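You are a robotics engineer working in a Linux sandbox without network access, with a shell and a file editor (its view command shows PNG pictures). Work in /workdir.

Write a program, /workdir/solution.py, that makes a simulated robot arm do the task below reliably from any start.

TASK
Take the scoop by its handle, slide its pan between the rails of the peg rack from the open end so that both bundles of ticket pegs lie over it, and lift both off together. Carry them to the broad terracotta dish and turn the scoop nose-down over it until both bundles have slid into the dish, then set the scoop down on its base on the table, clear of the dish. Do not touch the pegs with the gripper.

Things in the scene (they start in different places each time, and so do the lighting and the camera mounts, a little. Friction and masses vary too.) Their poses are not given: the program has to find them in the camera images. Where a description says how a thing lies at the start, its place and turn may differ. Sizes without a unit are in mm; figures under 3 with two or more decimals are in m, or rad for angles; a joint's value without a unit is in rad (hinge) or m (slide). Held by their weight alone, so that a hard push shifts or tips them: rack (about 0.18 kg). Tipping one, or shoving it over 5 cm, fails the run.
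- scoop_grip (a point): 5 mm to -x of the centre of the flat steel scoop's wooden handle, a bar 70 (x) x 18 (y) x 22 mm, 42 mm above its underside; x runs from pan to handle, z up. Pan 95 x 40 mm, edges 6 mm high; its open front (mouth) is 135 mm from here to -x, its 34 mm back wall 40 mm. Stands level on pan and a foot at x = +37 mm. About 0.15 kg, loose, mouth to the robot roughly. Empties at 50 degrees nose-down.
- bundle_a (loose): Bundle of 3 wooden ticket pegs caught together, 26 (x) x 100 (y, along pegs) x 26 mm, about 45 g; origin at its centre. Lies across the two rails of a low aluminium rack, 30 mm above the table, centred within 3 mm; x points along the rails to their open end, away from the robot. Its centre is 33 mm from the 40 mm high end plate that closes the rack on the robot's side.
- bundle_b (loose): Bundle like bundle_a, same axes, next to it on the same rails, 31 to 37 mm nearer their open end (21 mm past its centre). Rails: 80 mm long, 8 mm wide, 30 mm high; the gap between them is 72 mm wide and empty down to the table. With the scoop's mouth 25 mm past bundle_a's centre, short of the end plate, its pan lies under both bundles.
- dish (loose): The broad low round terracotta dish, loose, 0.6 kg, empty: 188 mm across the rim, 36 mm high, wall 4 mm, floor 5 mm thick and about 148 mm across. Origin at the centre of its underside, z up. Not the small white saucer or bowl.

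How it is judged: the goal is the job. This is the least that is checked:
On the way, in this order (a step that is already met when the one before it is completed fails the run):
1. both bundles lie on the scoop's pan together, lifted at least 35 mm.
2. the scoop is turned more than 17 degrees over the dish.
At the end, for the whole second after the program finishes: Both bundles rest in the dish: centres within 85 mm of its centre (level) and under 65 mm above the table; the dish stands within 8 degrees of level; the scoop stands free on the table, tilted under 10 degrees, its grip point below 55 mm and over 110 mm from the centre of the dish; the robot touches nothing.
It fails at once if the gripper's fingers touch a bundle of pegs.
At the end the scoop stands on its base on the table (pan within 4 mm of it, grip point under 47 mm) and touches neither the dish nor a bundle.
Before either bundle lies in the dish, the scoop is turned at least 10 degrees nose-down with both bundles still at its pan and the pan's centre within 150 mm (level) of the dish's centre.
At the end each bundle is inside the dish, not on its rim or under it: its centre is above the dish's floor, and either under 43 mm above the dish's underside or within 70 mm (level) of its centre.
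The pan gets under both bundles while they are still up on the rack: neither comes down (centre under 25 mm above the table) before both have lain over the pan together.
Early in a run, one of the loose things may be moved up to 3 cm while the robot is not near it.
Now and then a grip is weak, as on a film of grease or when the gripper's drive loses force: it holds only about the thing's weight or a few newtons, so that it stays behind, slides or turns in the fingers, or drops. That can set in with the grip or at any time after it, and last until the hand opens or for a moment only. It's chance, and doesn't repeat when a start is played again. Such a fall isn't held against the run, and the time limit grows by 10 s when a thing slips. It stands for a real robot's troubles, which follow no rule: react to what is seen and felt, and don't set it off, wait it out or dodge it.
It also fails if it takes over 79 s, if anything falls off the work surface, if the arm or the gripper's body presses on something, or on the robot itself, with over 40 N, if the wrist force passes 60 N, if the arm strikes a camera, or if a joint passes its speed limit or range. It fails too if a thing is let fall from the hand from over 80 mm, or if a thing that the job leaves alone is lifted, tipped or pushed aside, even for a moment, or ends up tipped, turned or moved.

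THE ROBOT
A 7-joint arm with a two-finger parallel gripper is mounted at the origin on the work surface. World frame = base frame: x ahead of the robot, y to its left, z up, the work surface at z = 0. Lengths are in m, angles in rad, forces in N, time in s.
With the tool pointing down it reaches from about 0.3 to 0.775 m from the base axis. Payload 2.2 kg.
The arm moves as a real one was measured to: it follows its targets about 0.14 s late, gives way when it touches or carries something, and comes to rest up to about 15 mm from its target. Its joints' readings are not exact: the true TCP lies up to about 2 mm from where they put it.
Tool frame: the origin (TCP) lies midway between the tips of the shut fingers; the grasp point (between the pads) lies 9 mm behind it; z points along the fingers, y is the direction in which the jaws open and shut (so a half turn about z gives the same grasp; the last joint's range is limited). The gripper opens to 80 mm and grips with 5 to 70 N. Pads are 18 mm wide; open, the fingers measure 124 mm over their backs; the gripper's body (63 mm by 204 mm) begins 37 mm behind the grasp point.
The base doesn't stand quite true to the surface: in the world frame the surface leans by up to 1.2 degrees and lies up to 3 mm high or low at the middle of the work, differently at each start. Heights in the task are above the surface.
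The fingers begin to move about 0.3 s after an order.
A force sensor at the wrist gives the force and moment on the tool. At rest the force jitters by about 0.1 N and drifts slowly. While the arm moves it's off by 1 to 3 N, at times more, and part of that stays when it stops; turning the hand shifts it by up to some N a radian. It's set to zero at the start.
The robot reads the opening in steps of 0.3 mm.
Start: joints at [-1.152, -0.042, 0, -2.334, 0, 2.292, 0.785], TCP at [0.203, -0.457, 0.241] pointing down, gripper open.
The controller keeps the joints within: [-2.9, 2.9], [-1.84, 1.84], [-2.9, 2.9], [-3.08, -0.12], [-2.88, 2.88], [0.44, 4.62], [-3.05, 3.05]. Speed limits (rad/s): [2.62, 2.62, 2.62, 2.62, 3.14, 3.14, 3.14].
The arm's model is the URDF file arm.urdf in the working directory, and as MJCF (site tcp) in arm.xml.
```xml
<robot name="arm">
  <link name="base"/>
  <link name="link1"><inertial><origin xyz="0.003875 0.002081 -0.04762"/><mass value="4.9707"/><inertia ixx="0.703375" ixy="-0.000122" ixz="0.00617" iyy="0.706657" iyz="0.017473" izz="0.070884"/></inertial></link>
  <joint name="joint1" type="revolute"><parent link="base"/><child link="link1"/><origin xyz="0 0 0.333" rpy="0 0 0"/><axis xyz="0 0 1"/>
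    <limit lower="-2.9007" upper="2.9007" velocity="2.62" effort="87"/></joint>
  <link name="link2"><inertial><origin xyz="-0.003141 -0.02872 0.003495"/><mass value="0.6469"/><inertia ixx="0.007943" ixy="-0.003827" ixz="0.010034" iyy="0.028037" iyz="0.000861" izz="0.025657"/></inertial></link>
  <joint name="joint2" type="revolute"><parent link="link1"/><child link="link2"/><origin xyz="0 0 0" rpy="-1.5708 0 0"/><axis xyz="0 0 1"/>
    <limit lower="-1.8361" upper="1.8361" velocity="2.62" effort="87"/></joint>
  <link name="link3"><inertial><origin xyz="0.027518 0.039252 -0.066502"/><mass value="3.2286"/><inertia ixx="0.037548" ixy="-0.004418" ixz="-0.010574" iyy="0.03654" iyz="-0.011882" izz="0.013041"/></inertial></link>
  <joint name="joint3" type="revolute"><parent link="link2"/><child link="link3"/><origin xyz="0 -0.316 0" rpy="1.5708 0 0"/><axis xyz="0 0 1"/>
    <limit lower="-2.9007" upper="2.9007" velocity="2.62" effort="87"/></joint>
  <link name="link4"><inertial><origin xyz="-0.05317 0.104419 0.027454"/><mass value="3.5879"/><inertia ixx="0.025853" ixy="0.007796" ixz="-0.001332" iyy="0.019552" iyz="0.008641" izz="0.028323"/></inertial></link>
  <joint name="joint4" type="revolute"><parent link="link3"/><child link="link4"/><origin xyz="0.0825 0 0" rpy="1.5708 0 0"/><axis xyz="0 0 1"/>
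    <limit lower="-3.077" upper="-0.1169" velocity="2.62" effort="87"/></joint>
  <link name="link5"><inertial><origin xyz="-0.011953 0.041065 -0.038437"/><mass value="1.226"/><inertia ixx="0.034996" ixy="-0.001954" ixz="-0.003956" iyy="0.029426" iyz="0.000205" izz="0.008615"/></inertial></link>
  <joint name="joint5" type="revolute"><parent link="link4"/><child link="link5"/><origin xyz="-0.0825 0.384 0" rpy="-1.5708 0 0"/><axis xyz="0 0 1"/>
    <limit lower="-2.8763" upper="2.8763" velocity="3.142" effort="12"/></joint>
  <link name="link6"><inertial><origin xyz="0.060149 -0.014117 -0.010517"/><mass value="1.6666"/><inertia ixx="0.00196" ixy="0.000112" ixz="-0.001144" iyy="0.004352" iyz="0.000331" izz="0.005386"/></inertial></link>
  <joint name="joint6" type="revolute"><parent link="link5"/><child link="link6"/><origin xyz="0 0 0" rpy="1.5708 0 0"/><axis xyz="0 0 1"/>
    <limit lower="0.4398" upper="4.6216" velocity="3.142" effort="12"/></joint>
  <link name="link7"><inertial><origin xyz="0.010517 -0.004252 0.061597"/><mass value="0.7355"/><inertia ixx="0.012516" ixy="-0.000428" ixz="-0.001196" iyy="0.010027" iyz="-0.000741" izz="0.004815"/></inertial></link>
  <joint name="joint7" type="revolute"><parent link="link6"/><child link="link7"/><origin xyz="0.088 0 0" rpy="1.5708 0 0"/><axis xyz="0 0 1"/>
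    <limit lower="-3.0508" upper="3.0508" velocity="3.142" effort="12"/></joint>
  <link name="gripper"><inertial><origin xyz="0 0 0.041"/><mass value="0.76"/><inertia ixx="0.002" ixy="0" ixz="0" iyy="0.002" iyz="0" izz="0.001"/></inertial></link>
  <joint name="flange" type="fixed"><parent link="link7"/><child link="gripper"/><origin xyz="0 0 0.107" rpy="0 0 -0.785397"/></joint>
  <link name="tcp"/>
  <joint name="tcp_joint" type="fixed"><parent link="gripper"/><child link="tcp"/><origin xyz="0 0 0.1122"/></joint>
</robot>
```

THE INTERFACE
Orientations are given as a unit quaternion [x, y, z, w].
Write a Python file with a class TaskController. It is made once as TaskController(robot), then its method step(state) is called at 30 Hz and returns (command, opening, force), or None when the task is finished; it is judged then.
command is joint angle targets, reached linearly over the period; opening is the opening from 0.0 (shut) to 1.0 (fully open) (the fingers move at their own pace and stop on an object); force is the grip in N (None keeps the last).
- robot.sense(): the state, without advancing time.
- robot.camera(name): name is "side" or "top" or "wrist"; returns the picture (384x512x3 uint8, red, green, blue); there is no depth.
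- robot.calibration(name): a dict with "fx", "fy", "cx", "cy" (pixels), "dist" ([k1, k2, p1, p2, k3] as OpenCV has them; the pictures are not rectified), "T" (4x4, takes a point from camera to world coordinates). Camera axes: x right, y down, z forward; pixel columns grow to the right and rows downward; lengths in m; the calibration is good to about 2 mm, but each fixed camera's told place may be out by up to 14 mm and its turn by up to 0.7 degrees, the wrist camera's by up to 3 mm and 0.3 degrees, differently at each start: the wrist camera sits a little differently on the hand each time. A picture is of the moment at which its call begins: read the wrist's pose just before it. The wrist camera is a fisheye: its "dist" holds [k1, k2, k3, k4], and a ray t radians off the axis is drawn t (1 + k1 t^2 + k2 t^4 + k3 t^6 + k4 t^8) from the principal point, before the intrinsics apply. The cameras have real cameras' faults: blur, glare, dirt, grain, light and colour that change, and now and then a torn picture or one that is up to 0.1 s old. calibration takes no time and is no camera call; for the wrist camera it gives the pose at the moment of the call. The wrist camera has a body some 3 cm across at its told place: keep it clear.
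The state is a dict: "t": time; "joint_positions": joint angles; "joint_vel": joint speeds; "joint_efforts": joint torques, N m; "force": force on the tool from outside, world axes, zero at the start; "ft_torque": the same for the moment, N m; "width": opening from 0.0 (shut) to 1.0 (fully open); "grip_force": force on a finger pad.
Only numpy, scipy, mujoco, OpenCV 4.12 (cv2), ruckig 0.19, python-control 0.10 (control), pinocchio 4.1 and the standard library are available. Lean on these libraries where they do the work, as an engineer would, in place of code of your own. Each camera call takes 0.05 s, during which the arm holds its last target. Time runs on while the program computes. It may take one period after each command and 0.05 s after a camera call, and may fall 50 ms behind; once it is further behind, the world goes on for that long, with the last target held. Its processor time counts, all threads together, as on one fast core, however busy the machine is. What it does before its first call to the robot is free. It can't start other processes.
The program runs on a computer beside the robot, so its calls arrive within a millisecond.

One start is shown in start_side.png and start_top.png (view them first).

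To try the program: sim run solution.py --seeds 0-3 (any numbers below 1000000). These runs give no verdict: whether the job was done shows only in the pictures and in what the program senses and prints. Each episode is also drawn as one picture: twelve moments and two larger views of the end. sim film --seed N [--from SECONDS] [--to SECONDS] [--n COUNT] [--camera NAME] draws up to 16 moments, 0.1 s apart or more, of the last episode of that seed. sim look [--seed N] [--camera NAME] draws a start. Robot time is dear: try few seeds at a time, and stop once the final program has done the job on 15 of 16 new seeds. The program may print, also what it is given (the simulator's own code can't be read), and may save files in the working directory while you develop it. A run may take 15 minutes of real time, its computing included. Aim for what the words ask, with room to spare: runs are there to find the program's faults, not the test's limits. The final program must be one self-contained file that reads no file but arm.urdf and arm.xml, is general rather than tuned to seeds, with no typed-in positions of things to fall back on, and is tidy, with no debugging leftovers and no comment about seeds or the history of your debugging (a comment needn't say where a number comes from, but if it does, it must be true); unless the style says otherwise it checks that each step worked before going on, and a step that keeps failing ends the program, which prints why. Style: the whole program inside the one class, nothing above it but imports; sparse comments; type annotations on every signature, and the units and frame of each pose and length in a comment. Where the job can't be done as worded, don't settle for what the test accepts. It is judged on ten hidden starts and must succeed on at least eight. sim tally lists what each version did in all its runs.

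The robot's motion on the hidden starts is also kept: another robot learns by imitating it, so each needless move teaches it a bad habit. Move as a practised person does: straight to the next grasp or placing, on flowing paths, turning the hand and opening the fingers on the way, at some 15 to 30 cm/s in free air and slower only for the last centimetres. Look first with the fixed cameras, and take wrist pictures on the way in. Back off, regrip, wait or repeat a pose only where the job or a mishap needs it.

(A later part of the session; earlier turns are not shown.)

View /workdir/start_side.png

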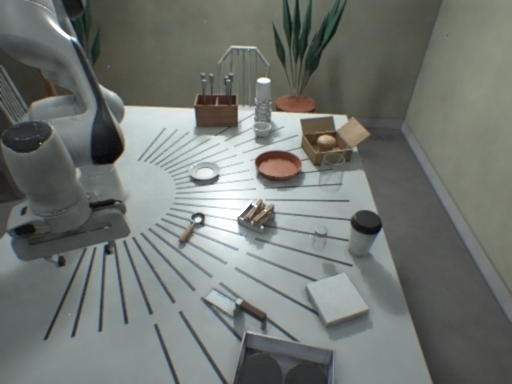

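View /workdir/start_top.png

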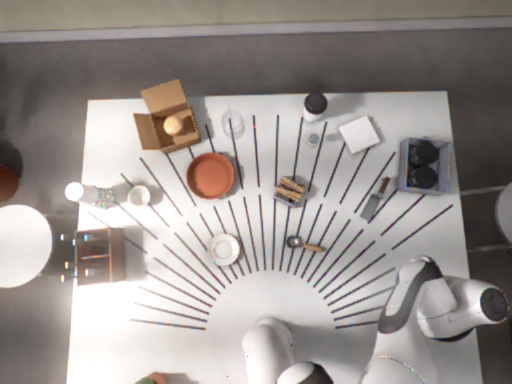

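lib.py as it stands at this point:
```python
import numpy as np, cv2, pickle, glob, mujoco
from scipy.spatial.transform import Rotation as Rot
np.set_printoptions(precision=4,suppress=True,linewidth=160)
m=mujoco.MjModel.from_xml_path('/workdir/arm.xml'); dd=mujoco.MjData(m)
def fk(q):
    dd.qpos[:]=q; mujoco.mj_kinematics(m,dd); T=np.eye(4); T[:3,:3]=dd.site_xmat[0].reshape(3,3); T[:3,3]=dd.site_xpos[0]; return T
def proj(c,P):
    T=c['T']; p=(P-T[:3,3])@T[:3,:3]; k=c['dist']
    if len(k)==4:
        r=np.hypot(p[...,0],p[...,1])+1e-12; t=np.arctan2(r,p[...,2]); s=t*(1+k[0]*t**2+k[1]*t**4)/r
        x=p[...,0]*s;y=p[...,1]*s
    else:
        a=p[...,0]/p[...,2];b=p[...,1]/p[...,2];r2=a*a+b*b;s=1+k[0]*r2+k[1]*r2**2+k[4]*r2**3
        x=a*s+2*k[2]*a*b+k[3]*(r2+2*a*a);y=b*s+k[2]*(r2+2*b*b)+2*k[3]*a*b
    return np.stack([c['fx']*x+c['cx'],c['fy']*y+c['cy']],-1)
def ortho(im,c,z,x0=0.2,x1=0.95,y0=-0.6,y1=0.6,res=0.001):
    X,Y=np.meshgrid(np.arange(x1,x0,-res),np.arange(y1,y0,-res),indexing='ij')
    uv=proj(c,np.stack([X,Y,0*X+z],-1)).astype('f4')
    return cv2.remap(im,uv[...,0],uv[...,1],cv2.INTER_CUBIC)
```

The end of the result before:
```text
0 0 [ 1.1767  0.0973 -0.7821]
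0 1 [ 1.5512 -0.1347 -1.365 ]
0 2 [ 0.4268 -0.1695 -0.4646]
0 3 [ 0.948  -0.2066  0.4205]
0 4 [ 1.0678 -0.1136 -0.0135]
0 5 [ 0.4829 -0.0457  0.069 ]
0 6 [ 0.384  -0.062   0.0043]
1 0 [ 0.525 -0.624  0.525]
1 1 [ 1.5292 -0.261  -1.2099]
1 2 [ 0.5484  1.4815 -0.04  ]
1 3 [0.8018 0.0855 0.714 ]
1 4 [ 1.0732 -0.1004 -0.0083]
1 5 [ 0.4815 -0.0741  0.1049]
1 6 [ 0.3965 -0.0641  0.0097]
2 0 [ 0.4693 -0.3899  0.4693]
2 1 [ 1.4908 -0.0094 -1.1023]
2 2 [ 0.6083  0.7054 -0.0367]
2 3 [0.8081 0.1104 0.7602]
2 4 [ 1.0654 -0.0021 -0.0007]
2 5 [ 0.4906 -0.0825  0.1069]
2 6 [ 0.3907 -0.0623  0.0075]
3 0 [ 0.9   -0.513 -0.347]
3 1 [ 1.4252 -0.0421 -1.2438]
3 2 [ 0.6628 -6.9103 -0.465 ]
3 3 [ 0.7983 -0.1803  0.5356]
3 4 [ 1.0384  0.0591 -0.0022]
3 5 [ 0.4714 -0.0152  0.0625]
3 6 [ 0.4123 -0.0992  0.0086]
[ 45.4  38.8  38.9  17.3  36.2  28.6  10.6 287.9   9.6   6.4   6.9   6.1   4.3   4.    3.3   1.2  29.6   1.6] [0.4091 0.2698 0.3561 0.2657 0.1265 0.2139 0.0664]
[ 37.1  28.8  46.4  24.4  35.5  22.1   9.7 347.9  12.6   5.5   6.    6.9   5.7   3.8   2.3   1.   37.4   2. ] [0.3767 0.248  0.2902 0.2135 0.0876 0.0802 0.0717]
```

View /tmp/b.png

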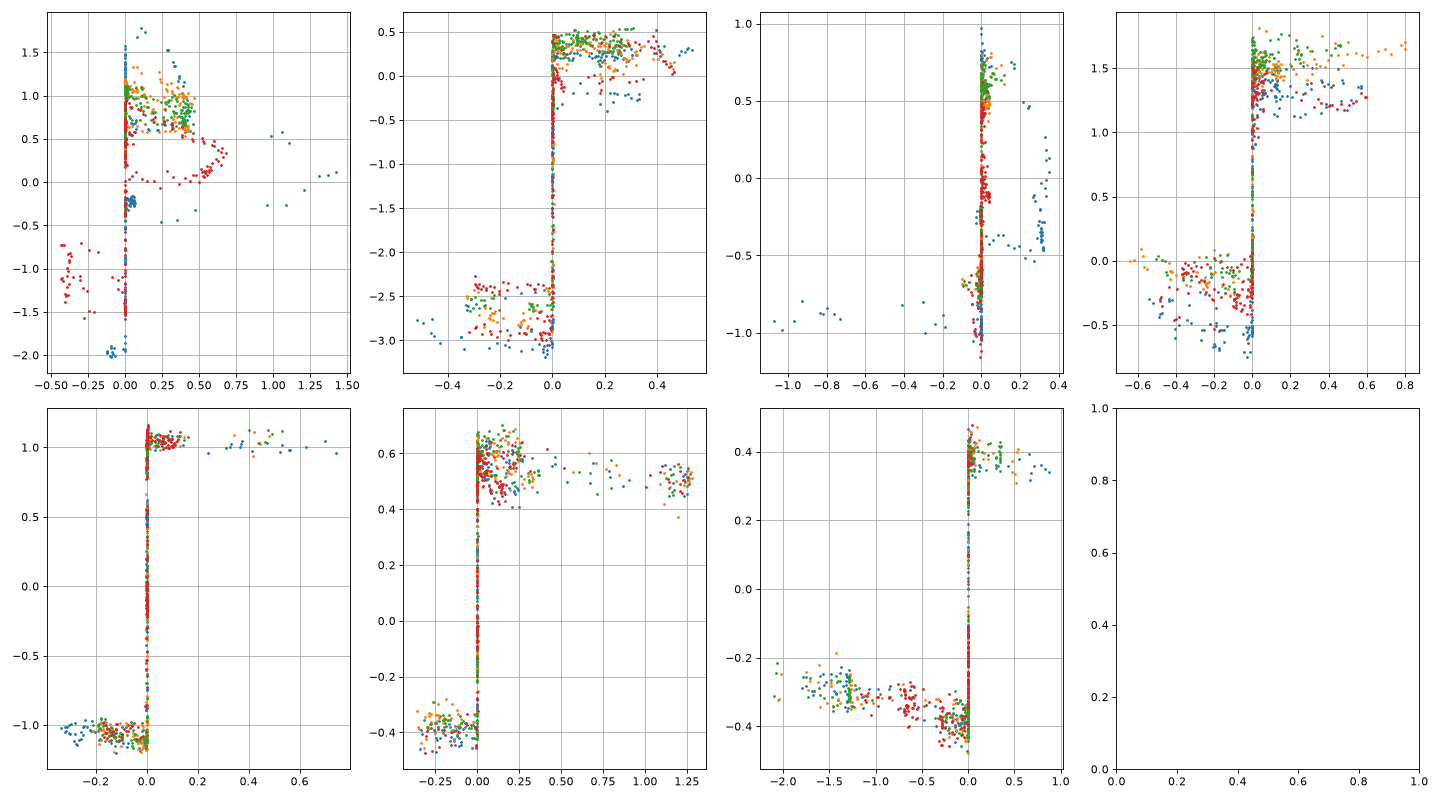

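```bash
cd /workdir; cat > fit.py <<'E'
from lib import *
import time, itertools
def mat(v):
    T=np.eye(4); T[:3,:3]=Rot.from_euler('ZYX',[v[3],-v[4],v[5]]).as_matrix(); T[:3,3]=v[:3]; return T
SCOOP=np.array([[[-135,-20,0],[-40,20,2]],[[-135,-20,0],[-40,-18,6]],[[-135,18,0],[-40,20,6]],[[-42,-20,0],[-40,20,34]],[[-40,-9,31],[-30,9,53]],[[-30,-9,31],[40,9,53]]])/1000-[0,0,.042]
PEGS=np.array([[[-13,-50,30],[13,50,54]],[[21,-50,30],[47,50,54]]])/1000
RACK=np.array([[[-25,36,0],[55,44,30]],[[-25,-44,0],[55,-36,30]],[[-36,-46,0],[-30,46,40]]])/1000
def hits(eye,P,B):
    d=(P-eye)[:,None]; a=(B[:,0]-eye)/d; b=(B[:,1]-eye)/d
    lo=np.minimum(a,b).max(-1); hi=np.maximum(a,b).min(-1)
    return np.where((lo<hi)&(lo>0),lo,np.inf).min(-1)
def outline(B,eye,step=0.005):
    P=[];O=[];K=[]
    for k,b in enumerate(B):
        for ax in range(3):
            i,j=(ax+1)%3,(ax+2)%3; n=int(round((b[1,ax]-b[0,ax])/step))
            for si,sj in itertools.product((0,1),(0,1)):
                fi=(eye[i]-b[si,i])*(2*si-1)>0; fj=(eye[j]-b[sj,j])*(2*sj-1)>0
                if fi==fj or n==0: continue
                p=np.zeros((n,3)); p[:,i]=b[si,i]; p[:,j]=b[sj,j]; p[:,ax]=b[0,ax]+(np.arange(n)+.5)/n*(b[1,ax]-b[0,ax])
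                o=np.cross(p-eye,np.eye(3)[ax]); o/=np.linalg.norm(o,axis=1)[:,None]; o*=np.sign(o[:,i]*(2*si-1)+o[:,j]*(2*sj-1))[:,None]
                P.append(p);O.append(o);K.append(np.full(n,k))
    P,O,K=map(np.concatenate,(P,O,K)); keep=np.isinf(hits(eye,P+O*0.001,B))
    return P[keep],O[keep],K[keep]
def grads(im,kind,sig):
    L=np.log(cv2.GaussianBlur(im,(0,0),sig).astype('f4')+12)
    F=L[...,0]-L[...,2] if kind=='tan' else L.mean(-1)
    return np.dstack([cv2.Sobel(F,-1,1,0),cv2.Sobel(F,-1,0,1)])*sig/8
rng=np.random.default_rng(0)
def fit(B,kind,views,v,sd,stages=(2,1,1)):
    v=np.array(v,float); sd=np.array(sd,float)
    for sig in stages:
        T=mat(v); S=[]
        for im,c in views:
            eye=(c['T'][:3,3]-T[:3,3])@T[:3,:3]; P,O,K=outline(B,eye)
            W=lambda T,P:proj(c,P@T[:3,:3].T+T[:3,3])
            uv=W(T,P); n=W(T,P+O*1e-4)-uv; n/=np.linalg.norm(n,axis=1)[:,None]
            J=np.array([(W(mat(v+e*1e-4),P)-uv).ravel()*1e4 for e in np.eye(6)])
            S.append((grads(im,kind,sig),uv.ravel(),J,n.astype('f4')))
        mu=np.zeros(6); C=np.diag(sd)
        for it in range(4):
            D=mu+rng.standard_normal((250,6))@C.T; D[0]=mu; s=0
            for g,uv,J,n in S:
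                G=cv2.remap(g,(uv+D@J).reshape(len(D),-1,2).astype('f4'),None,cv2.INTER_LINEAR); G=G[...,0]*n[:,0]+G[...,1]*n[:,1]
                G=-G if kind=='tan' else abs(G); s=s+(G/(abs(G)+0.08)).mean(1)/len(S)
            E=D[np.argsort(-s)[:20]]; mu=E[:8].mean(0); C=np.diag(E.std(0))
        v+=mu; sd*=.5
    return v,s.max()
def draw(im,c,Bs,v,z=5,half=(48,75)):
    T=mat(v); ce=proj(c,T[:3,:3]@np.concatenate(Bs).mean((0,1))+T[:3,3]).round(); o=ce-half
    out=cv2.warpAffine(im,np.array([[z,0,-o[0]*z],[0,z,-o[1]*z]]),(half[0]*2*z,half[1]*2*z),flags=cv2.INTER_CUBIC)
    out=np.clip(out*(210/np.percentile(out,95)),0,255).astype('u1')
    for B in Bs:
        P,_,_=outline(B,(c['T'][:3,3]-T[:3,3])@T[:3,:3],.003)
        for p in (proj(c,P@T[:3,:3].T+T[:3,3])-o)*z: cv2.circle(out,tuple(p.round().astype(int)),1,(0,255,0),-1)
    return out
if __name__=='__main__':
  o=[];o2=[]
  for f in sorted(glob.glob('data/s1_*')):
    d=pickle.load(open(f,'rb')); P=d['pics']; dish,rack,sc=d['co']
    I=[i for i,p in enumerate(P) if p[3]=='scoop']; V=[P[i][:2] for i in I[-9:-2:2]]
    t=time.process_time(); v,s=fit(SCOOP,'grey',V,[sc[0],sc[1],.042,sc[2],0,0],[.015,.015,.002,.1,0,0],(4,2,1)); v,s=fit(SCOOP,'grey',V,v,[.004,.004,.004,.03,0,0]); print('scoop',v,s,time.process_time()-t)
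    for i in I[-13:-1]: w,s=fit(SCOOP,'grey',[P[i][:2]],v,[.004,.004,0,.03,0,0]); print('   ',i,((w-v)*1000)[:4].round(1),round(s,2),P[i][1]['T'][:3,3])
    o.append(np.vstack([draw(*V[0],[SCOOP],v,half=(48,60)),draw(*V[-1],[SCOOP],v,half=(48,85))]))
    I=[i for i,p in enumerate(P) if p[3]=='rack']; V=[P[i][:2] for i in I[3:-1:2]]
    v,s=fit(PEGS,'tan',V,[rack[0]-.017,rack[1],0,rack[2],0,0],[.015,.015,.002,.1,0,0],(4,2,1)); v,s=fit(PEGS,'tan',V,v,[.004,.004,.004,.03,0,0]); print('rack',v,s)
    for i in I: w,s=fit(PEGS,'tan',[P[i][:2]],v,[.004,.004,0,.03,0,0]); print('   ',i,((w-v)*1000)[:4].round(1),round(s,2),P[i][1]['T'][:3,3])
    o2.append(np.vstack([draw(*x,[PEGS,RACK],v,z=4,half=(60,55)) for x in (V[0],V[1],V[-1])]))
  cv2.imwrite('/tmp/a.png',np.hstack(o)[...,::-1]);cv2.imwrite('/tmp/b.png',np.hstack(o2)[...,::-1])
E
python fit.py
```

View /tmp/a.png

View /tmp/b.png

```text
scoop [ 0.6155 -0.2919  0.0314  0.2904  0.      0.    ] 0.547493 0.36843035200000007
    2 [-1.4 -4.3  0.  10.5] 0.44 [ 0.4549 -0.291   0.2806]
    3 [-0.6 -4.   0.  31.9] 0.48 [ 0.4558 -0.2597  0.27  ]
    4 [-0.4 -4.2  0.  22. ] 0.48 [ 0.4531 -0.2472  0.2596]
    5 [-0.9 -4.3  0.  19.7] 0.5 [ 0.4545 -0.255   0.2497]
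    6 [-1.1 -4.5  0.  -5.6] 0.5 [ 0.4707 -0.2768  0.239 ]
    7 [-3.6 -3.2  0.  51.2] 0.49 [ 0.4987 -0.301   0.2275]
    8 [-4.6 -2.   0.  56.9] 0.53 [ 0.5106 -0.3145  0.2114]
    9 [1.4 0.7 0.  2.9] 0.57 [ 0.5104 -0.3165  0.1873]
    10 [2.2 0.9 0.  2.3] 0.6 [ 0.5107 -0.3177  0.1605]
    11 [2.  1.4 0.  9.9] 0.6 [ 0.5119 -0.3189  0.1481]
    12 [ 1.8  1.4  0.  11.3] 0.62 [ 0.5135 -0.3192  0.149 ]
    13 [ 1.8  1.5  0.  11.9] 0.62 [ 0.514  -0.3188  0.1495]
rack [ 0.4907 -0.0511 -0.0069 -0.1636  0.      0.    ] 0.3003018
    15 [ 0.8 11.2  0.  18.4] 0.25 [ 0.514  -0.3188  0.1495]
    16 [1.  9.8 0.  6.8] 0.24 [ 0.5157 -0.3185  0.1514]
    17 [ 0.7 11.1  0.  20.6] 0.25 [ 0.5217 -0.3188  0.171 ]
    18 [ 1.1  9.   0.  51.2] 0.24 [ 0.5239 -0.3201  0.2095]
    19 [ 2.6  6.6  0.  66.1] 0.22 [ 0.5247 -0.2922  0.2168]
    20 [ 2.8  4.9  0.  59.6] 0.24 [ 0.53   -0.2156  0.206 ]
    21 [0.5 2.  0.  9. ] 0.29 [ 0.5331 -0.1327  0.2092]
    22 [-0.3  0.7  0.  -3.2] 0.33 [ 0.5339 -0.0716  0.2163]
    23 [-0.4 -0.9  0.  -2.5] 0.34 [ 0.5328 -0.0593  0.2188]
    24 [-0.2 -0.6  0.  -4.9] 0.35 [ 0.532  -0.0647  0.2184]
    25 [-0.2 -0.9  0.  -4.7] 0.35 [ 0.532  -0.0645  0.2184]
    26 [-0.3 -0.8  0.  -2.3] 0.35 [ 0.5315 -0.0642  0.2177]
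    27 [-0.5 -0.7  0.   2.1] 0.36 [ 0.5246 -0.0628  0.2092]
    28 [-0.7 -1.2  0.   8.6] 0.35 [ 0.5086 -0.0596  0.1918]
    29 [ 0.1 -0.8  0.   4. ] 0.32 [ 0.4936 -0.0568  0.1772]
    30 [ 0.3 -1.3  0.  -6.2] 0.33 [ 0.4889 -0.0559  0.1728]
    31 [ 0.3 -1.2  0.  -8. ] 0.33 [ 0.4889 -0.0559  0.1728]
scoop [ 0.625  -0.271   0.0479 -0.1162  0.      0.    ] 0.4568547 0.24959277200000018
    1 [-4.2  0.9  0.  73.4] 0.42 [ 0.4638 -0.3121  0.2858]
    2 [ 0.3  0.5  0.  76.3] 0.42 [ 0.4796 -0.2607  0.2743]
    3 [-3.5 -1.2  0.  53.3] 0.42 [ 0.4838 -0.2249  0.2626]
    4 [ 0.9 -0.7  0.  -4.1] 0.44 [ 0.4835 -0.2092  0.2499]
    5 [ 0.3  8.8  0.  48.3] 0.44 [ 0.4891 -0.2118  0.238 ]
    6 [ 0.6 -1.   0.  -5.8] 0.45 [ 0.5043 -0.2229  0.2269]
    7 [ 0.8 -0.3  0.   3.4] 0.45 [ 0.5114 -0.2272  0.2102]
    8 [  0.8  -1.    0.  -15.7] 0.48 [ 0.5103 -0.2283  0.1819]
    9 [-0.2 -0.2  0.  -3.7] 0.51 [ 0.5102 -0.2286  0.1559]
    10 [-0.2  0.1  0.  -1.8] 0.5 [ 0.5117 -0.2294  0.1484]
    11 [-0.4  0.1  0.  -1.8] 0.51 [ 0.5128 -0.2297  0.1493]
    12 [-0.4  0.1  0.  -1.8] 0.51 [ 0.5129 -0.2298  0.1494]
rack [ 0.4673 -0.0627 -0.0019 -0.3086  0.      0.    ] 0.31641585
    14 [ 1.2  5.8  0.  16.7] 0.29 [ 0.5129 -0.2298  0.1494]
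    15 [ 1.2  5.1  0.  27.3] 0.29 [ 0.5148 -0.2307  0.1513]
    16 [ 0.7  6.   0.  53.2] 0.29 [ 0.5201 -0.2334  0.1758]
    17 [ 1.4  5.2  0.  53.6] 0.29 [ 0.5222 -0.2328  0.215 ]
    18 [ 1.9  4.8  0.  59.4] 0.3 [ 0.5204 -0.2065  0.2187]
    19 [ 3.3  2.1  0.  64.1] 0.26 [ 0.5164 -0.1426  0.2148]
    20 [  0.3   2.1   0.  -12.8] 0.35 [ 0.5063 -0.0812  0.2169]
    21 [ -0.8  -0.7   0.  -11.9] 0.38 [ 0.4981 -0.0558  0.2189]
    22 [ -0.5  -0.9   0.  -10.1] 0.37 [ 0.4964 -0.0578  0.2189]
    23 [-0.8 -1.2  0.  -9. ] 0.38 [ 0.4964 -0.0581  0.2189]
    24 [-0.9 -1.2  0.  -8.9] 0.38 [ 0.4964 -0.0581  0.2189]
    25 [-0.9 -1.   0.  -5.9] 0.37 [ 0.4934 -0.0577  0.2155]
    26 [-0.7 -1.1  0.   1.4] 0.35 [ 0.4803 -0.0555  0.2018]
    27 [-0.3 -1.   0.   2.2] 0.31 [ 0.4629 -0.0524  0.1855]
    28 [ 0.3 -0.3  0.  -0.5] 0.27 [ 0.4528 -0.0506  0.1766]
    29 [ 0.4 -0.5  0.   2.3] 0.27 [ 0.4519 -0.0504  0.1758]
    30 [ 0.5 -0.3  0.   3.1] 0.27 [ 0.4519 -0.0504  0.1758]
scoop [ 0.5803 -0.2769  0.0381 -0.1639  0.      0.    ] 0.5134302 0.2676214960000003
    1 [-1.2  5.1  0.  22.6] 0.45 [ 0.4459 -0.3089  0.2857]
    2 [-0.3  1.9  0.   3.6] 0.46 [ 0.4575 -0.2567  0.274 ]
    3 [-1.4  0.   0.   3.5] 0.48 [ 0.4573 -0.22    0.2624]
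    4 [ 2.2  0.5  0.  15. ] 0.49 [ 0.4526 -0.2033  0.2497]
    5 [ 1.   0.8  0.  16.6] 0.51 [ 0.454  -0.2051  0.2378]
    6 [ 1.3  0.9  0.  10.7] 0.51 [ 0.4657 -0.2154  0.227 ]
    7 [-0.4  0.2  0.  -2. ] 0.51 [ 0.4717 -0.2191  0.2107]
    8 [ 0.2 -0.   0.  -3.6] 0.51 [ 0.4704 -0.2201  0.1826]
    9 [-1.1  0.1  0.   0.9] 0.52 [ 0.4704 -0.2205  0.1563]
    10 [ 0.7 -0.2  0.  -0. ] 0.52 [ 0.4719 -0.2213  0.1486]
    11 [ 0.5 -0.2  0.  -1.2] 0.53 [ 0.4731 -0.2217  0.1495]
    12 [ 0.5 -0.3  0.  -1.6] 0.53 [ 0.4731 -0.2217  0.1495]
rack [ 0.5028  0.1291 -0.0085  0.2132  0.      0.    ] 0.28913823
    14 [ -2.8  19.3   0.  135.1] 0.23 [ 0.4731 -0.2217  0.1495]
    15 [ -2.6  19.2   0.  128.4] 0.21 [ 0.475  -0.2227  0.1513]
    16 [ -2.9  17.9   0.  136.4] 0.19 [ 0.4803 -0.2255  0.1754]
    17 [  2.1  11.    0.  -46. ] 0.2 [ 0.4827 -0.2249  0.2146]
    18 [  0.4   8.8   0.  -35.4] 0.21 [ 0.4864 -0.2007  0.2192]
    19 [  0.6   7.6   0.  -15.6] 0.25 [ 0.4951 -0.1411  0.216 ]
    20 [  0.4   6.6   0.  -30.6] 0.29 [ 0.5005 -0.0802  0.2174]
    21 [ -0.1   6.1   0.  -41.2] 0.28 [ 0.5046 -0.0228  0.2184]
    22 [  0.5   3.2   0.  -13.5] 0.32 [0.505  0.0351 0.2187]
    23 [-0.1  2.7  0.  -6.1] 0.32 [0.5052 0.0917 0.2233]
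    24 [0.2 0.4 0.  8.6] 0.34 [0.5082 0.1431 0.2261]
    25 [-0.1 -1.7  0.  14. ] 0.36 [0.5123 0.1651 0.2237]
    26 [-0.4 -1.   0.  13.3] 0.36 [0.5143 0.1637 0.2228]
    27 [-0.5 -0.9  0.  17.6] 0.36 [0.5144 0.1636 0.2229]
    28 [-0.4 -1.6  0.  17.1] 0.36 [0.5144 0.1636 0.2229]
    29 [-0.4 -1.5  0.  16.3] 0.36 [0.514  0.1634 0.221 ]
    30 [-0.1 -1.3  0.  10.7] 0.34 [0.5057 0.1616 0.2071]
    31 [ 0.1 -1.5  0.  10.1] 0.3 [0.4909 0.16   0.1864]
    32 [ 0.4 -0.9  0.   9.2] 0.27 [0.4817 0.159  0.1757]
    33 [ 0.3 -0.2  0.   5.3] 0.27 [0.481  0.159  0.1751]
    34 [ 0.4 -0.5  0.   6.5] 0.27 [0.481  0.159  0.1751]
scoop [0.5868 0.2963 0.0262 0.0055 0.     0.    ] 0.5024264 0.2565198980000005
    6 [ 7.3 10.1  0.  89.2] 0.43 [0.4608 0.142  0.2661]
    7 [ 3.6  5.3  0.  75.5] 0.39 [0.4597 0.1924 0.2584]
    8 [ 4.9  2.3  0.  68.4] 0.41 [0.4608 0.2333 0.2508]
    9 [16.5  4.4  0.  -3.4] 0.47 [0.4671 0.2653 0.2427]
    10 [12.3  3.1  0.   3.2] 0.5 [0.4807 0.2901 0.2334]
    11 [ 3.1  1.1  0.  -3.4] 0.51 [0.4947 0.307  0.2224]
    12 [ 0.4  0.9  0.  -0.3] 0.52 [0.4986 0.3086 0.2023]
    13 [ 0.2  0.2  0.  -3.1] 0.54 [0.4981 0.307  0.1735]
    14 [-0.4 -0.1  0.  -2. ] 0.55 [0.4984 0.3071 0.152 ]
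    15 [-0.7 -0.5  0.  -4.3] 0.55 [0.4999 0.308  0.149 ]
    16 [-0.8 -0.4  0.  -3.7] 0.54 [0.5006 0.3083 0.1497]
    17 [-0.8 -0.4  0.  -3.6] 0.54 [0.5006 0.3083 0.1497]
rack [ 0.5398  0.0223 -0.0091 -0.1507  0.      0.    ] 0.32316175
    19 [  1.1 -14.5   0.  -40.4] 0.23 [0.5006 0.3083 0.1497]
    20 [  1.6 -14.7   0.   -8.2] 0.22 [0.5042 0.31   0.1549]
    21 [  0.1 -12.3   0.   -3.7] 0.27 [0.5093 0.3109 0.1877]
    22 [ 0.4 -8.7  0.   9.2] 0.28 [0.5117 0.3081 0.2195]
    23 [-0.8 -3.8  0.   2.6] 0.31 [0.5225 0.2748 0.2176]
    24 [-0.8 -4.   0.  32.9] 0.3 [0.542  0.2127 0.2158]
    25 [-0.1 -1.3  0.  10. ] 0.34 [0.5574 0.1543 0.2173]
    26 [-0.2 -2.   0.   2.3] 0.35 [0.5695 0.0897 0.2181]
    27 [-0.1 -0.3  0.   0.8] 0.33 [0.5775 0.041  0.2224]
    28 [-0.3  0.7  0.   0.5] 0.33 [0.5808 0.0276 0.2237]
    29 [-0.3  0.9  0.  -1.3] 0.33 [0.581  0.0295 0.2228]
    30 [-0.4  1.   0.  -1.6] 0.33 [0.581  0.0296 0.2229]
    31 [-0.3  1.   0.  -0.1] 0.33 [0.581  0.0296 0.2227]
    32 [-0.2  0.9  0.  -5.1] 0.33 [0.5792 0.0303 0.2174]
    33 [-0.3  0.6  0.  -1. ] 0.34 [0.5682 0.0321 0.1986]
    34 [ 0.5  0.7  0.  -5. ] 0.36 [0.5542 0.0339 0.1801]
    35 [ 0.7  0.5  0.  -7. ] 0.36 [0.5485 0.0347 0.174 ]
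    36 [ 0.8  0.7  0.  -7.6] 0.36 [0.5485 0.0348 0.174 ]
    37 [ 0.7  0.6  0.  -6.4] 0.37 [0.5485 0.0348 0.174 ]
```

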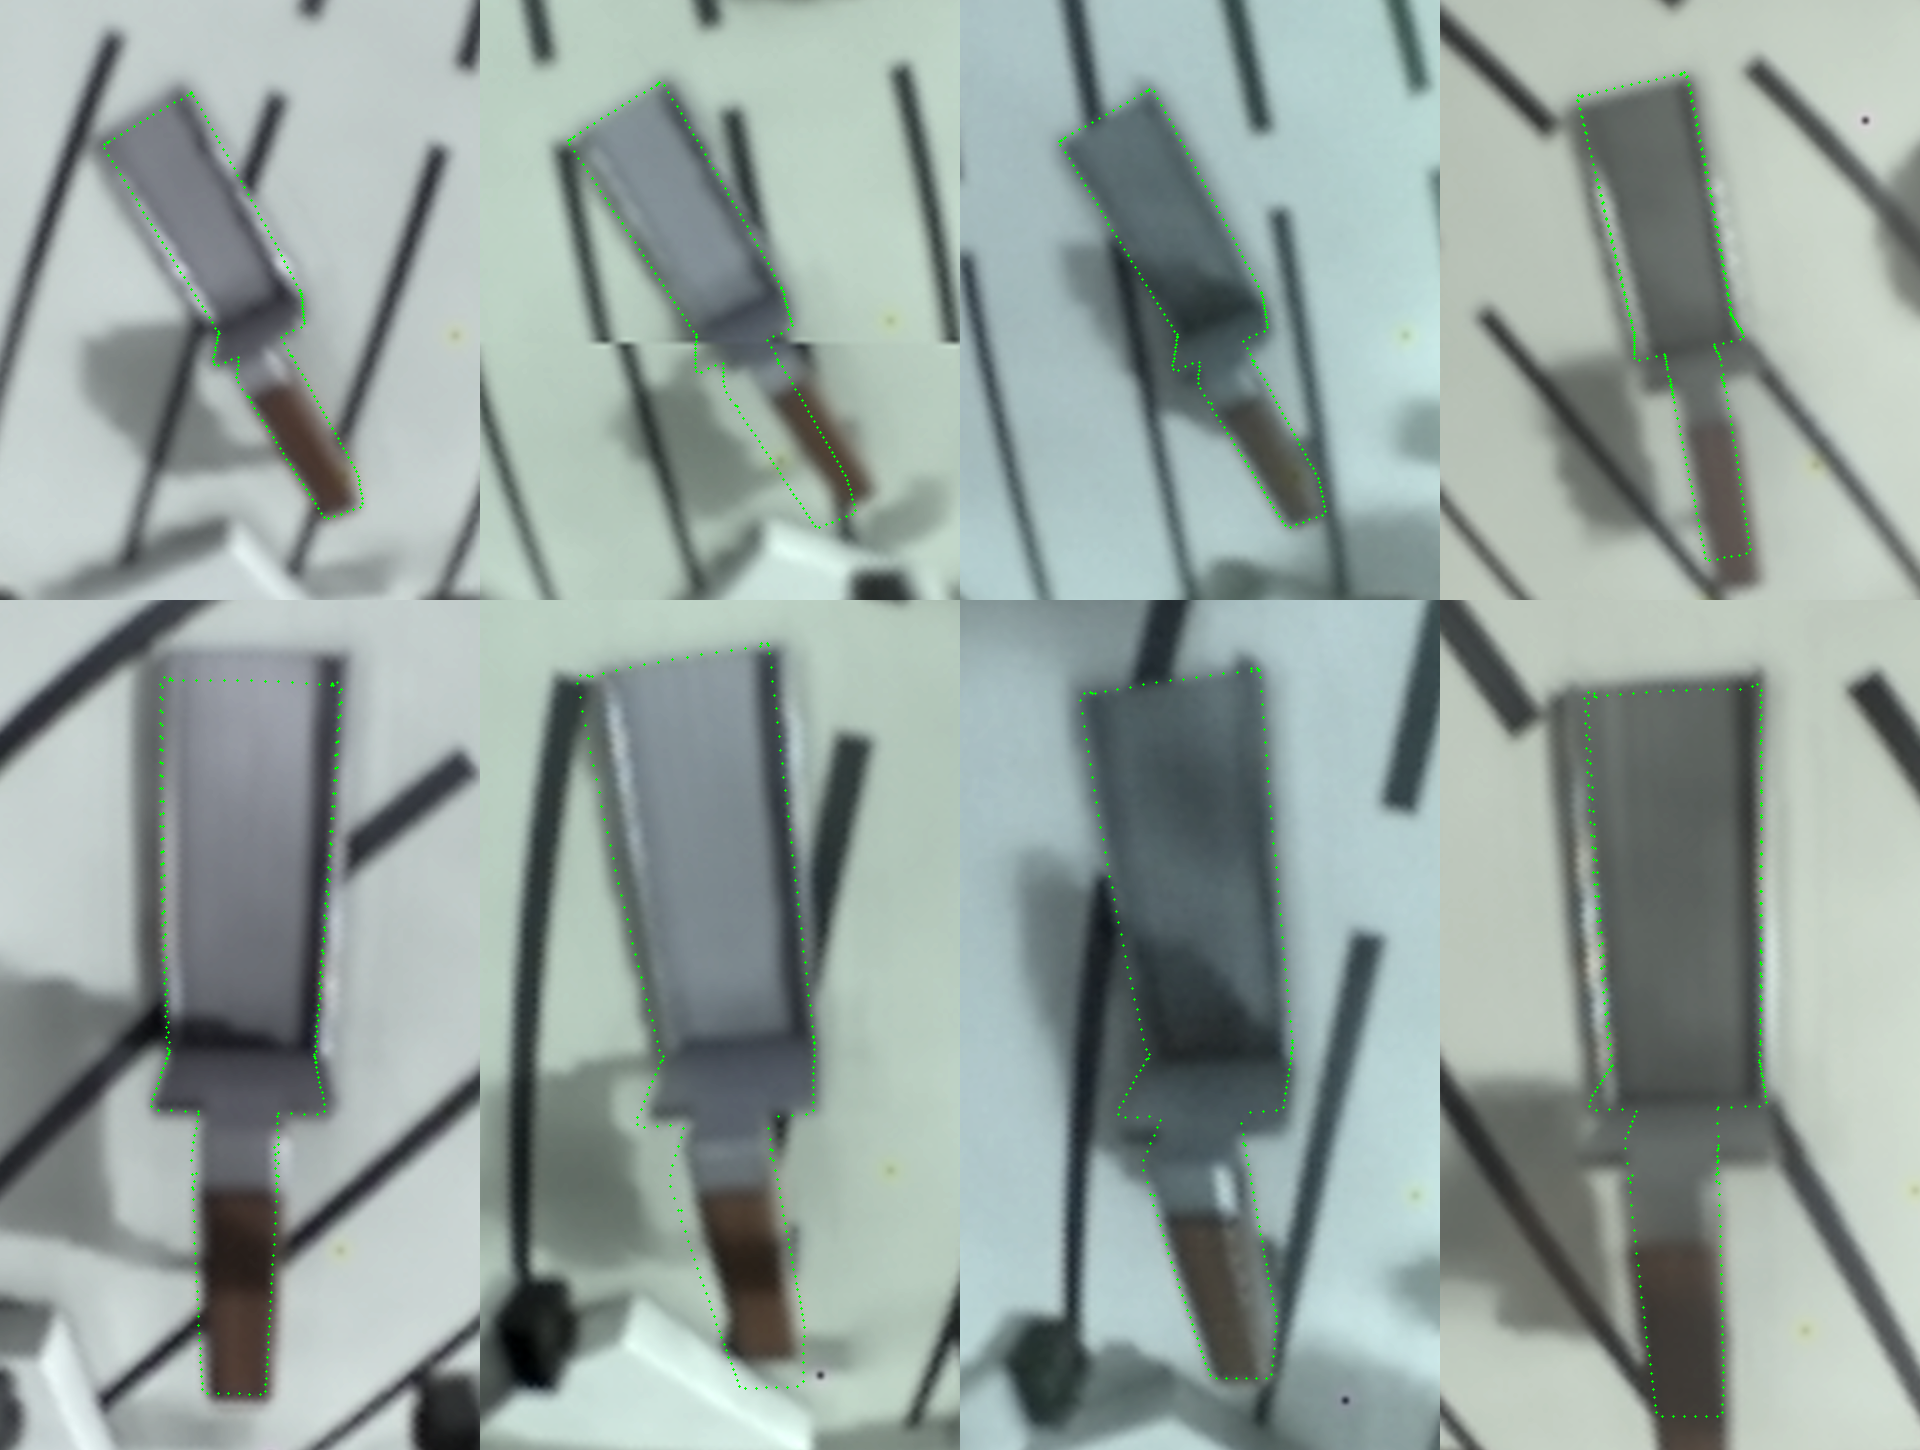

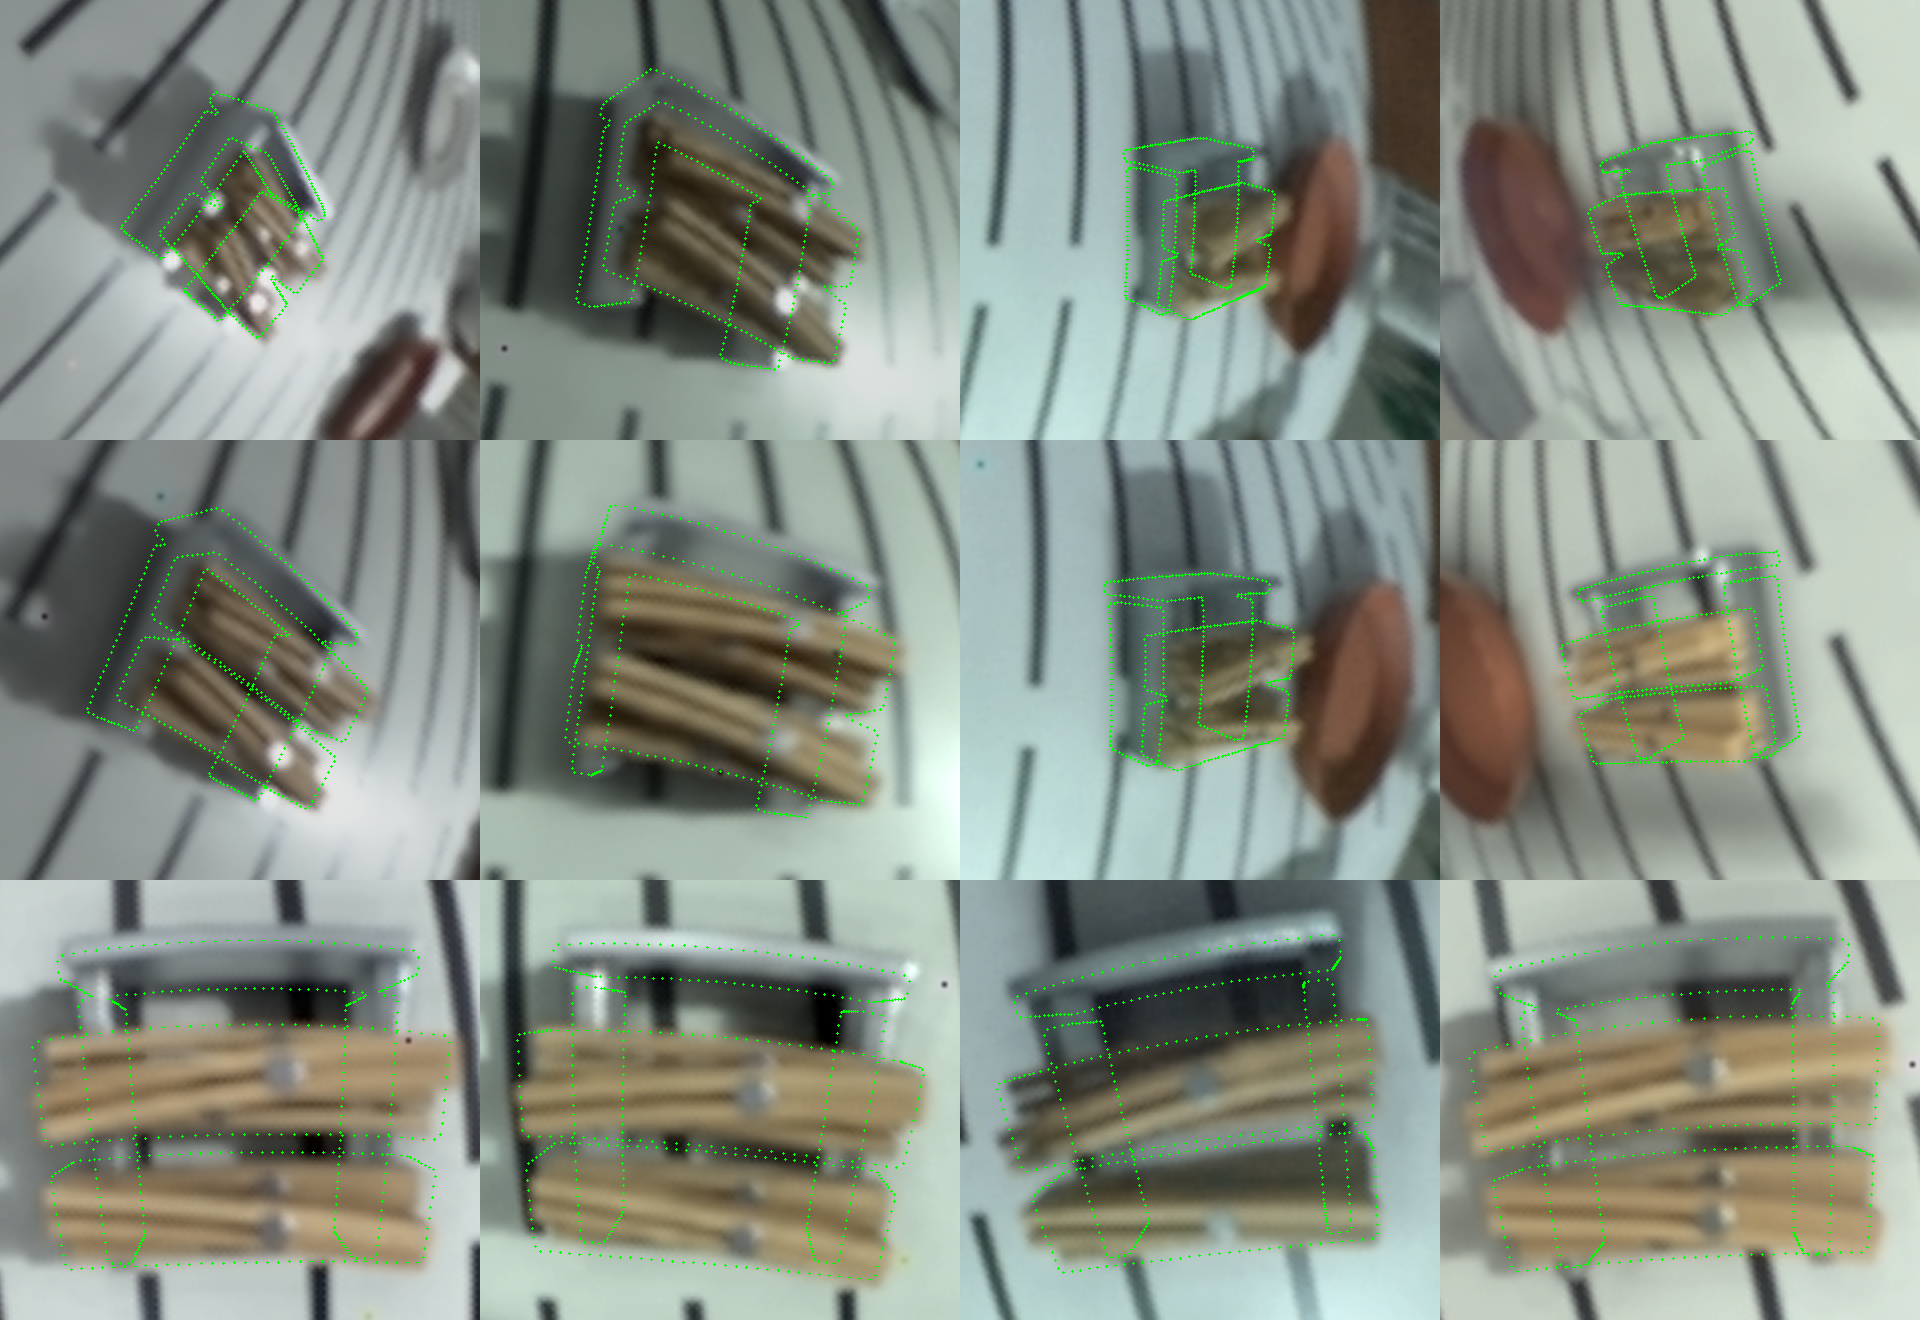

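```bash
cd /workdir; cat > plane.py <<'E'
from fit import *
def stripes(im):
    g=np.log(cv2.GaussianBlur(cv2.cvtColor(im,cv2.COLOR_RGB2GRAY),(0,0),.8).astype('f4')+10)
    b=np.clip(cv2.morphologyEx(g,cv2.MORPH_BLACKHAT,np.ones((13,13)))-.1,0,.6); b[222:]=0; return b
HS=np.arange(-.016,.0161,.004)
def sweep(view,ce):
    a=np.arange(-.15,.15,.003); X,Y=np.meshgrid(a*.7,a); k=(abs(Y)>.06)
    P=np.stack([X[k]+ce[0],Y[k]+ce[1],0*X[k]],-1)
    uv=proj(view[1],P[None]+HS[:,None,None]*[0,0,1]).astype('f4')
    S=cv2.remap(stripes(view[0]),uv,None,cv2.INTER_LINEAR); S-=S.mean(1,keepdims=True); return S/np.linalg.norm(S,axis=1,keepdims=True)
def pk(s):
    i=np.clip(s.argmax(),1,len(s)-2); return HS[i]+.004*.5*(s[i-1]-s[i+1])/(s[i-1]-2*s[i]+s[i+1])
if __name__=='__main__':
  for f in sorted(glob.glob('data/s1_*')):
    d=pickle.load(open(f,'rb')); P=d['pics']; dish,rack,sc=d['co']
    for tag,ce in (('scoop',sc[:2]-[.06,0]),('rack',rack[:2])):
        I=[i for i,p in enumerate(P) if p[3]==tag and np.linalg.norm(p[1]['T'][:2,3]-ce)<.2]
        S=[sweep(P[i],ce) for i in I]; print(tag,ce,'all',round(1000*pk((np.sum(S,0)**2).sum(1)),1))
        for ref in (-1,-6): print('  ',' '.join(f'{1000*pk((s*S[ref]).sum(1)):.1f}({(s*S[ref]).sum(1).max():.2f})' for s in S[:ref-3]))
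E
python plane.py
```

```text
scoop [ 0.556 -0.3  ] all -1.6
   -3.6(0.93) -1.1(0.81) -2.1(0.92) -0.9(0.91) -0.7(0.93) -0.9(0.94) -1.2(0.96) -1.3(0.98) -1.8(0.99) -2.2(0.99) -3.8(1.00)
   -3.9(0.94) -2.3(0.82) -2.7(0.94) -0.3(0.93) 0.1(0.94) -0.2(0.95)
rack [ 0.504 -0.068] all 1.6
   1.2(0.54) 3.9(0.82) 1.6(0.94) -2.4(0.98) -1.6(0.98) -1.7(0.98) -1.5(0.98) -0.7(0.99)
   1.1(0.56) 4.1(0.83) 22.6(0.99)
scoop [ 0.552 -0.264] all 2.3
   3.4(0.89) 2.2(0.90) 0.6(0.93) 0.4(0.94) 1.7(0.93) 2.6(0.66) 2.4(0.96) 2.2(0.98) 34.2(0.94) 3.2(1.00)
   0.7(0.76) -2.3(0.79) -8.7(0.88) -16.5(0.94) -14.6(0.90)
rack [ 0.468 -0.064] all 2.9
   2.2(0.47) 2.1(0.44) 3.0(0.55) 3.0(0.60) 5.0(0.64) 7.7(0.82) 10.8(0.92) 2.4(0.95) 3.0(0.96) 2.7(0.96) 2.8(0.96) 3.8(0.96) 6.8(0.96)
   1.6(0.49) 1.5(0.47) 2.6(0.54) 2.6(0.59) 4.6(0.65) 7.5(0.84) 14.8(0.98) -4.3(0.99)
scoop [ 0.512 -0.256] all 3.6
   4.3(0.88) 2.6(0.91) -0.4(0.94) -1.2(0.90) 0.7(0.90) 2.0(0.93) 2.4(0.97) 2.4(0.98) 3.1(0.99) 3.6(1.00)
   4.7(0.89) 2.8(0.92) -1.7(0.95) -4.6(0.93) -0.2(0.91)
rack [0.5   0.152] all 2.9
   2.5(0.61) 3.1(0.74) 4.1(0.88) 6.4(0.91) 6.5(0.90) 6.2(0.89) 6.4(0.89) 6.4(0.89) 6.7(0.90) 9.1(0.92)
   2.2(0.56) 2.9(0.70) 4.5(0.86) 12.0(0.96) 6.8(0.99)
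scoop [0.544 0.3  ] all -1.6
   -0.8(0.77) -2.3(0.81) -2.8(0.88) -1.8(0.91) 1.0(0.96) 2.8(0.98) 3.7(0.98) 4.4(0.99) 5.8(1.00)
   -1.5(0.74) -3.5(0.83) -4.6(0.90) -4.3(0.94)
rack [0.564 0.024] all 1.1
   0.6(0.71) 1.1(0.83) 3.2(0.93) 1.2(0.96) 0.1(0.98) -0.1(0.98) -0.0(0.98) -0.1(0.98) 0.8(0.97) 3.5(0.98)
   1.2(0.76) 1.8(0.85) 4.0(0.95) 14.0(0.98) 0.1(0.99)
```

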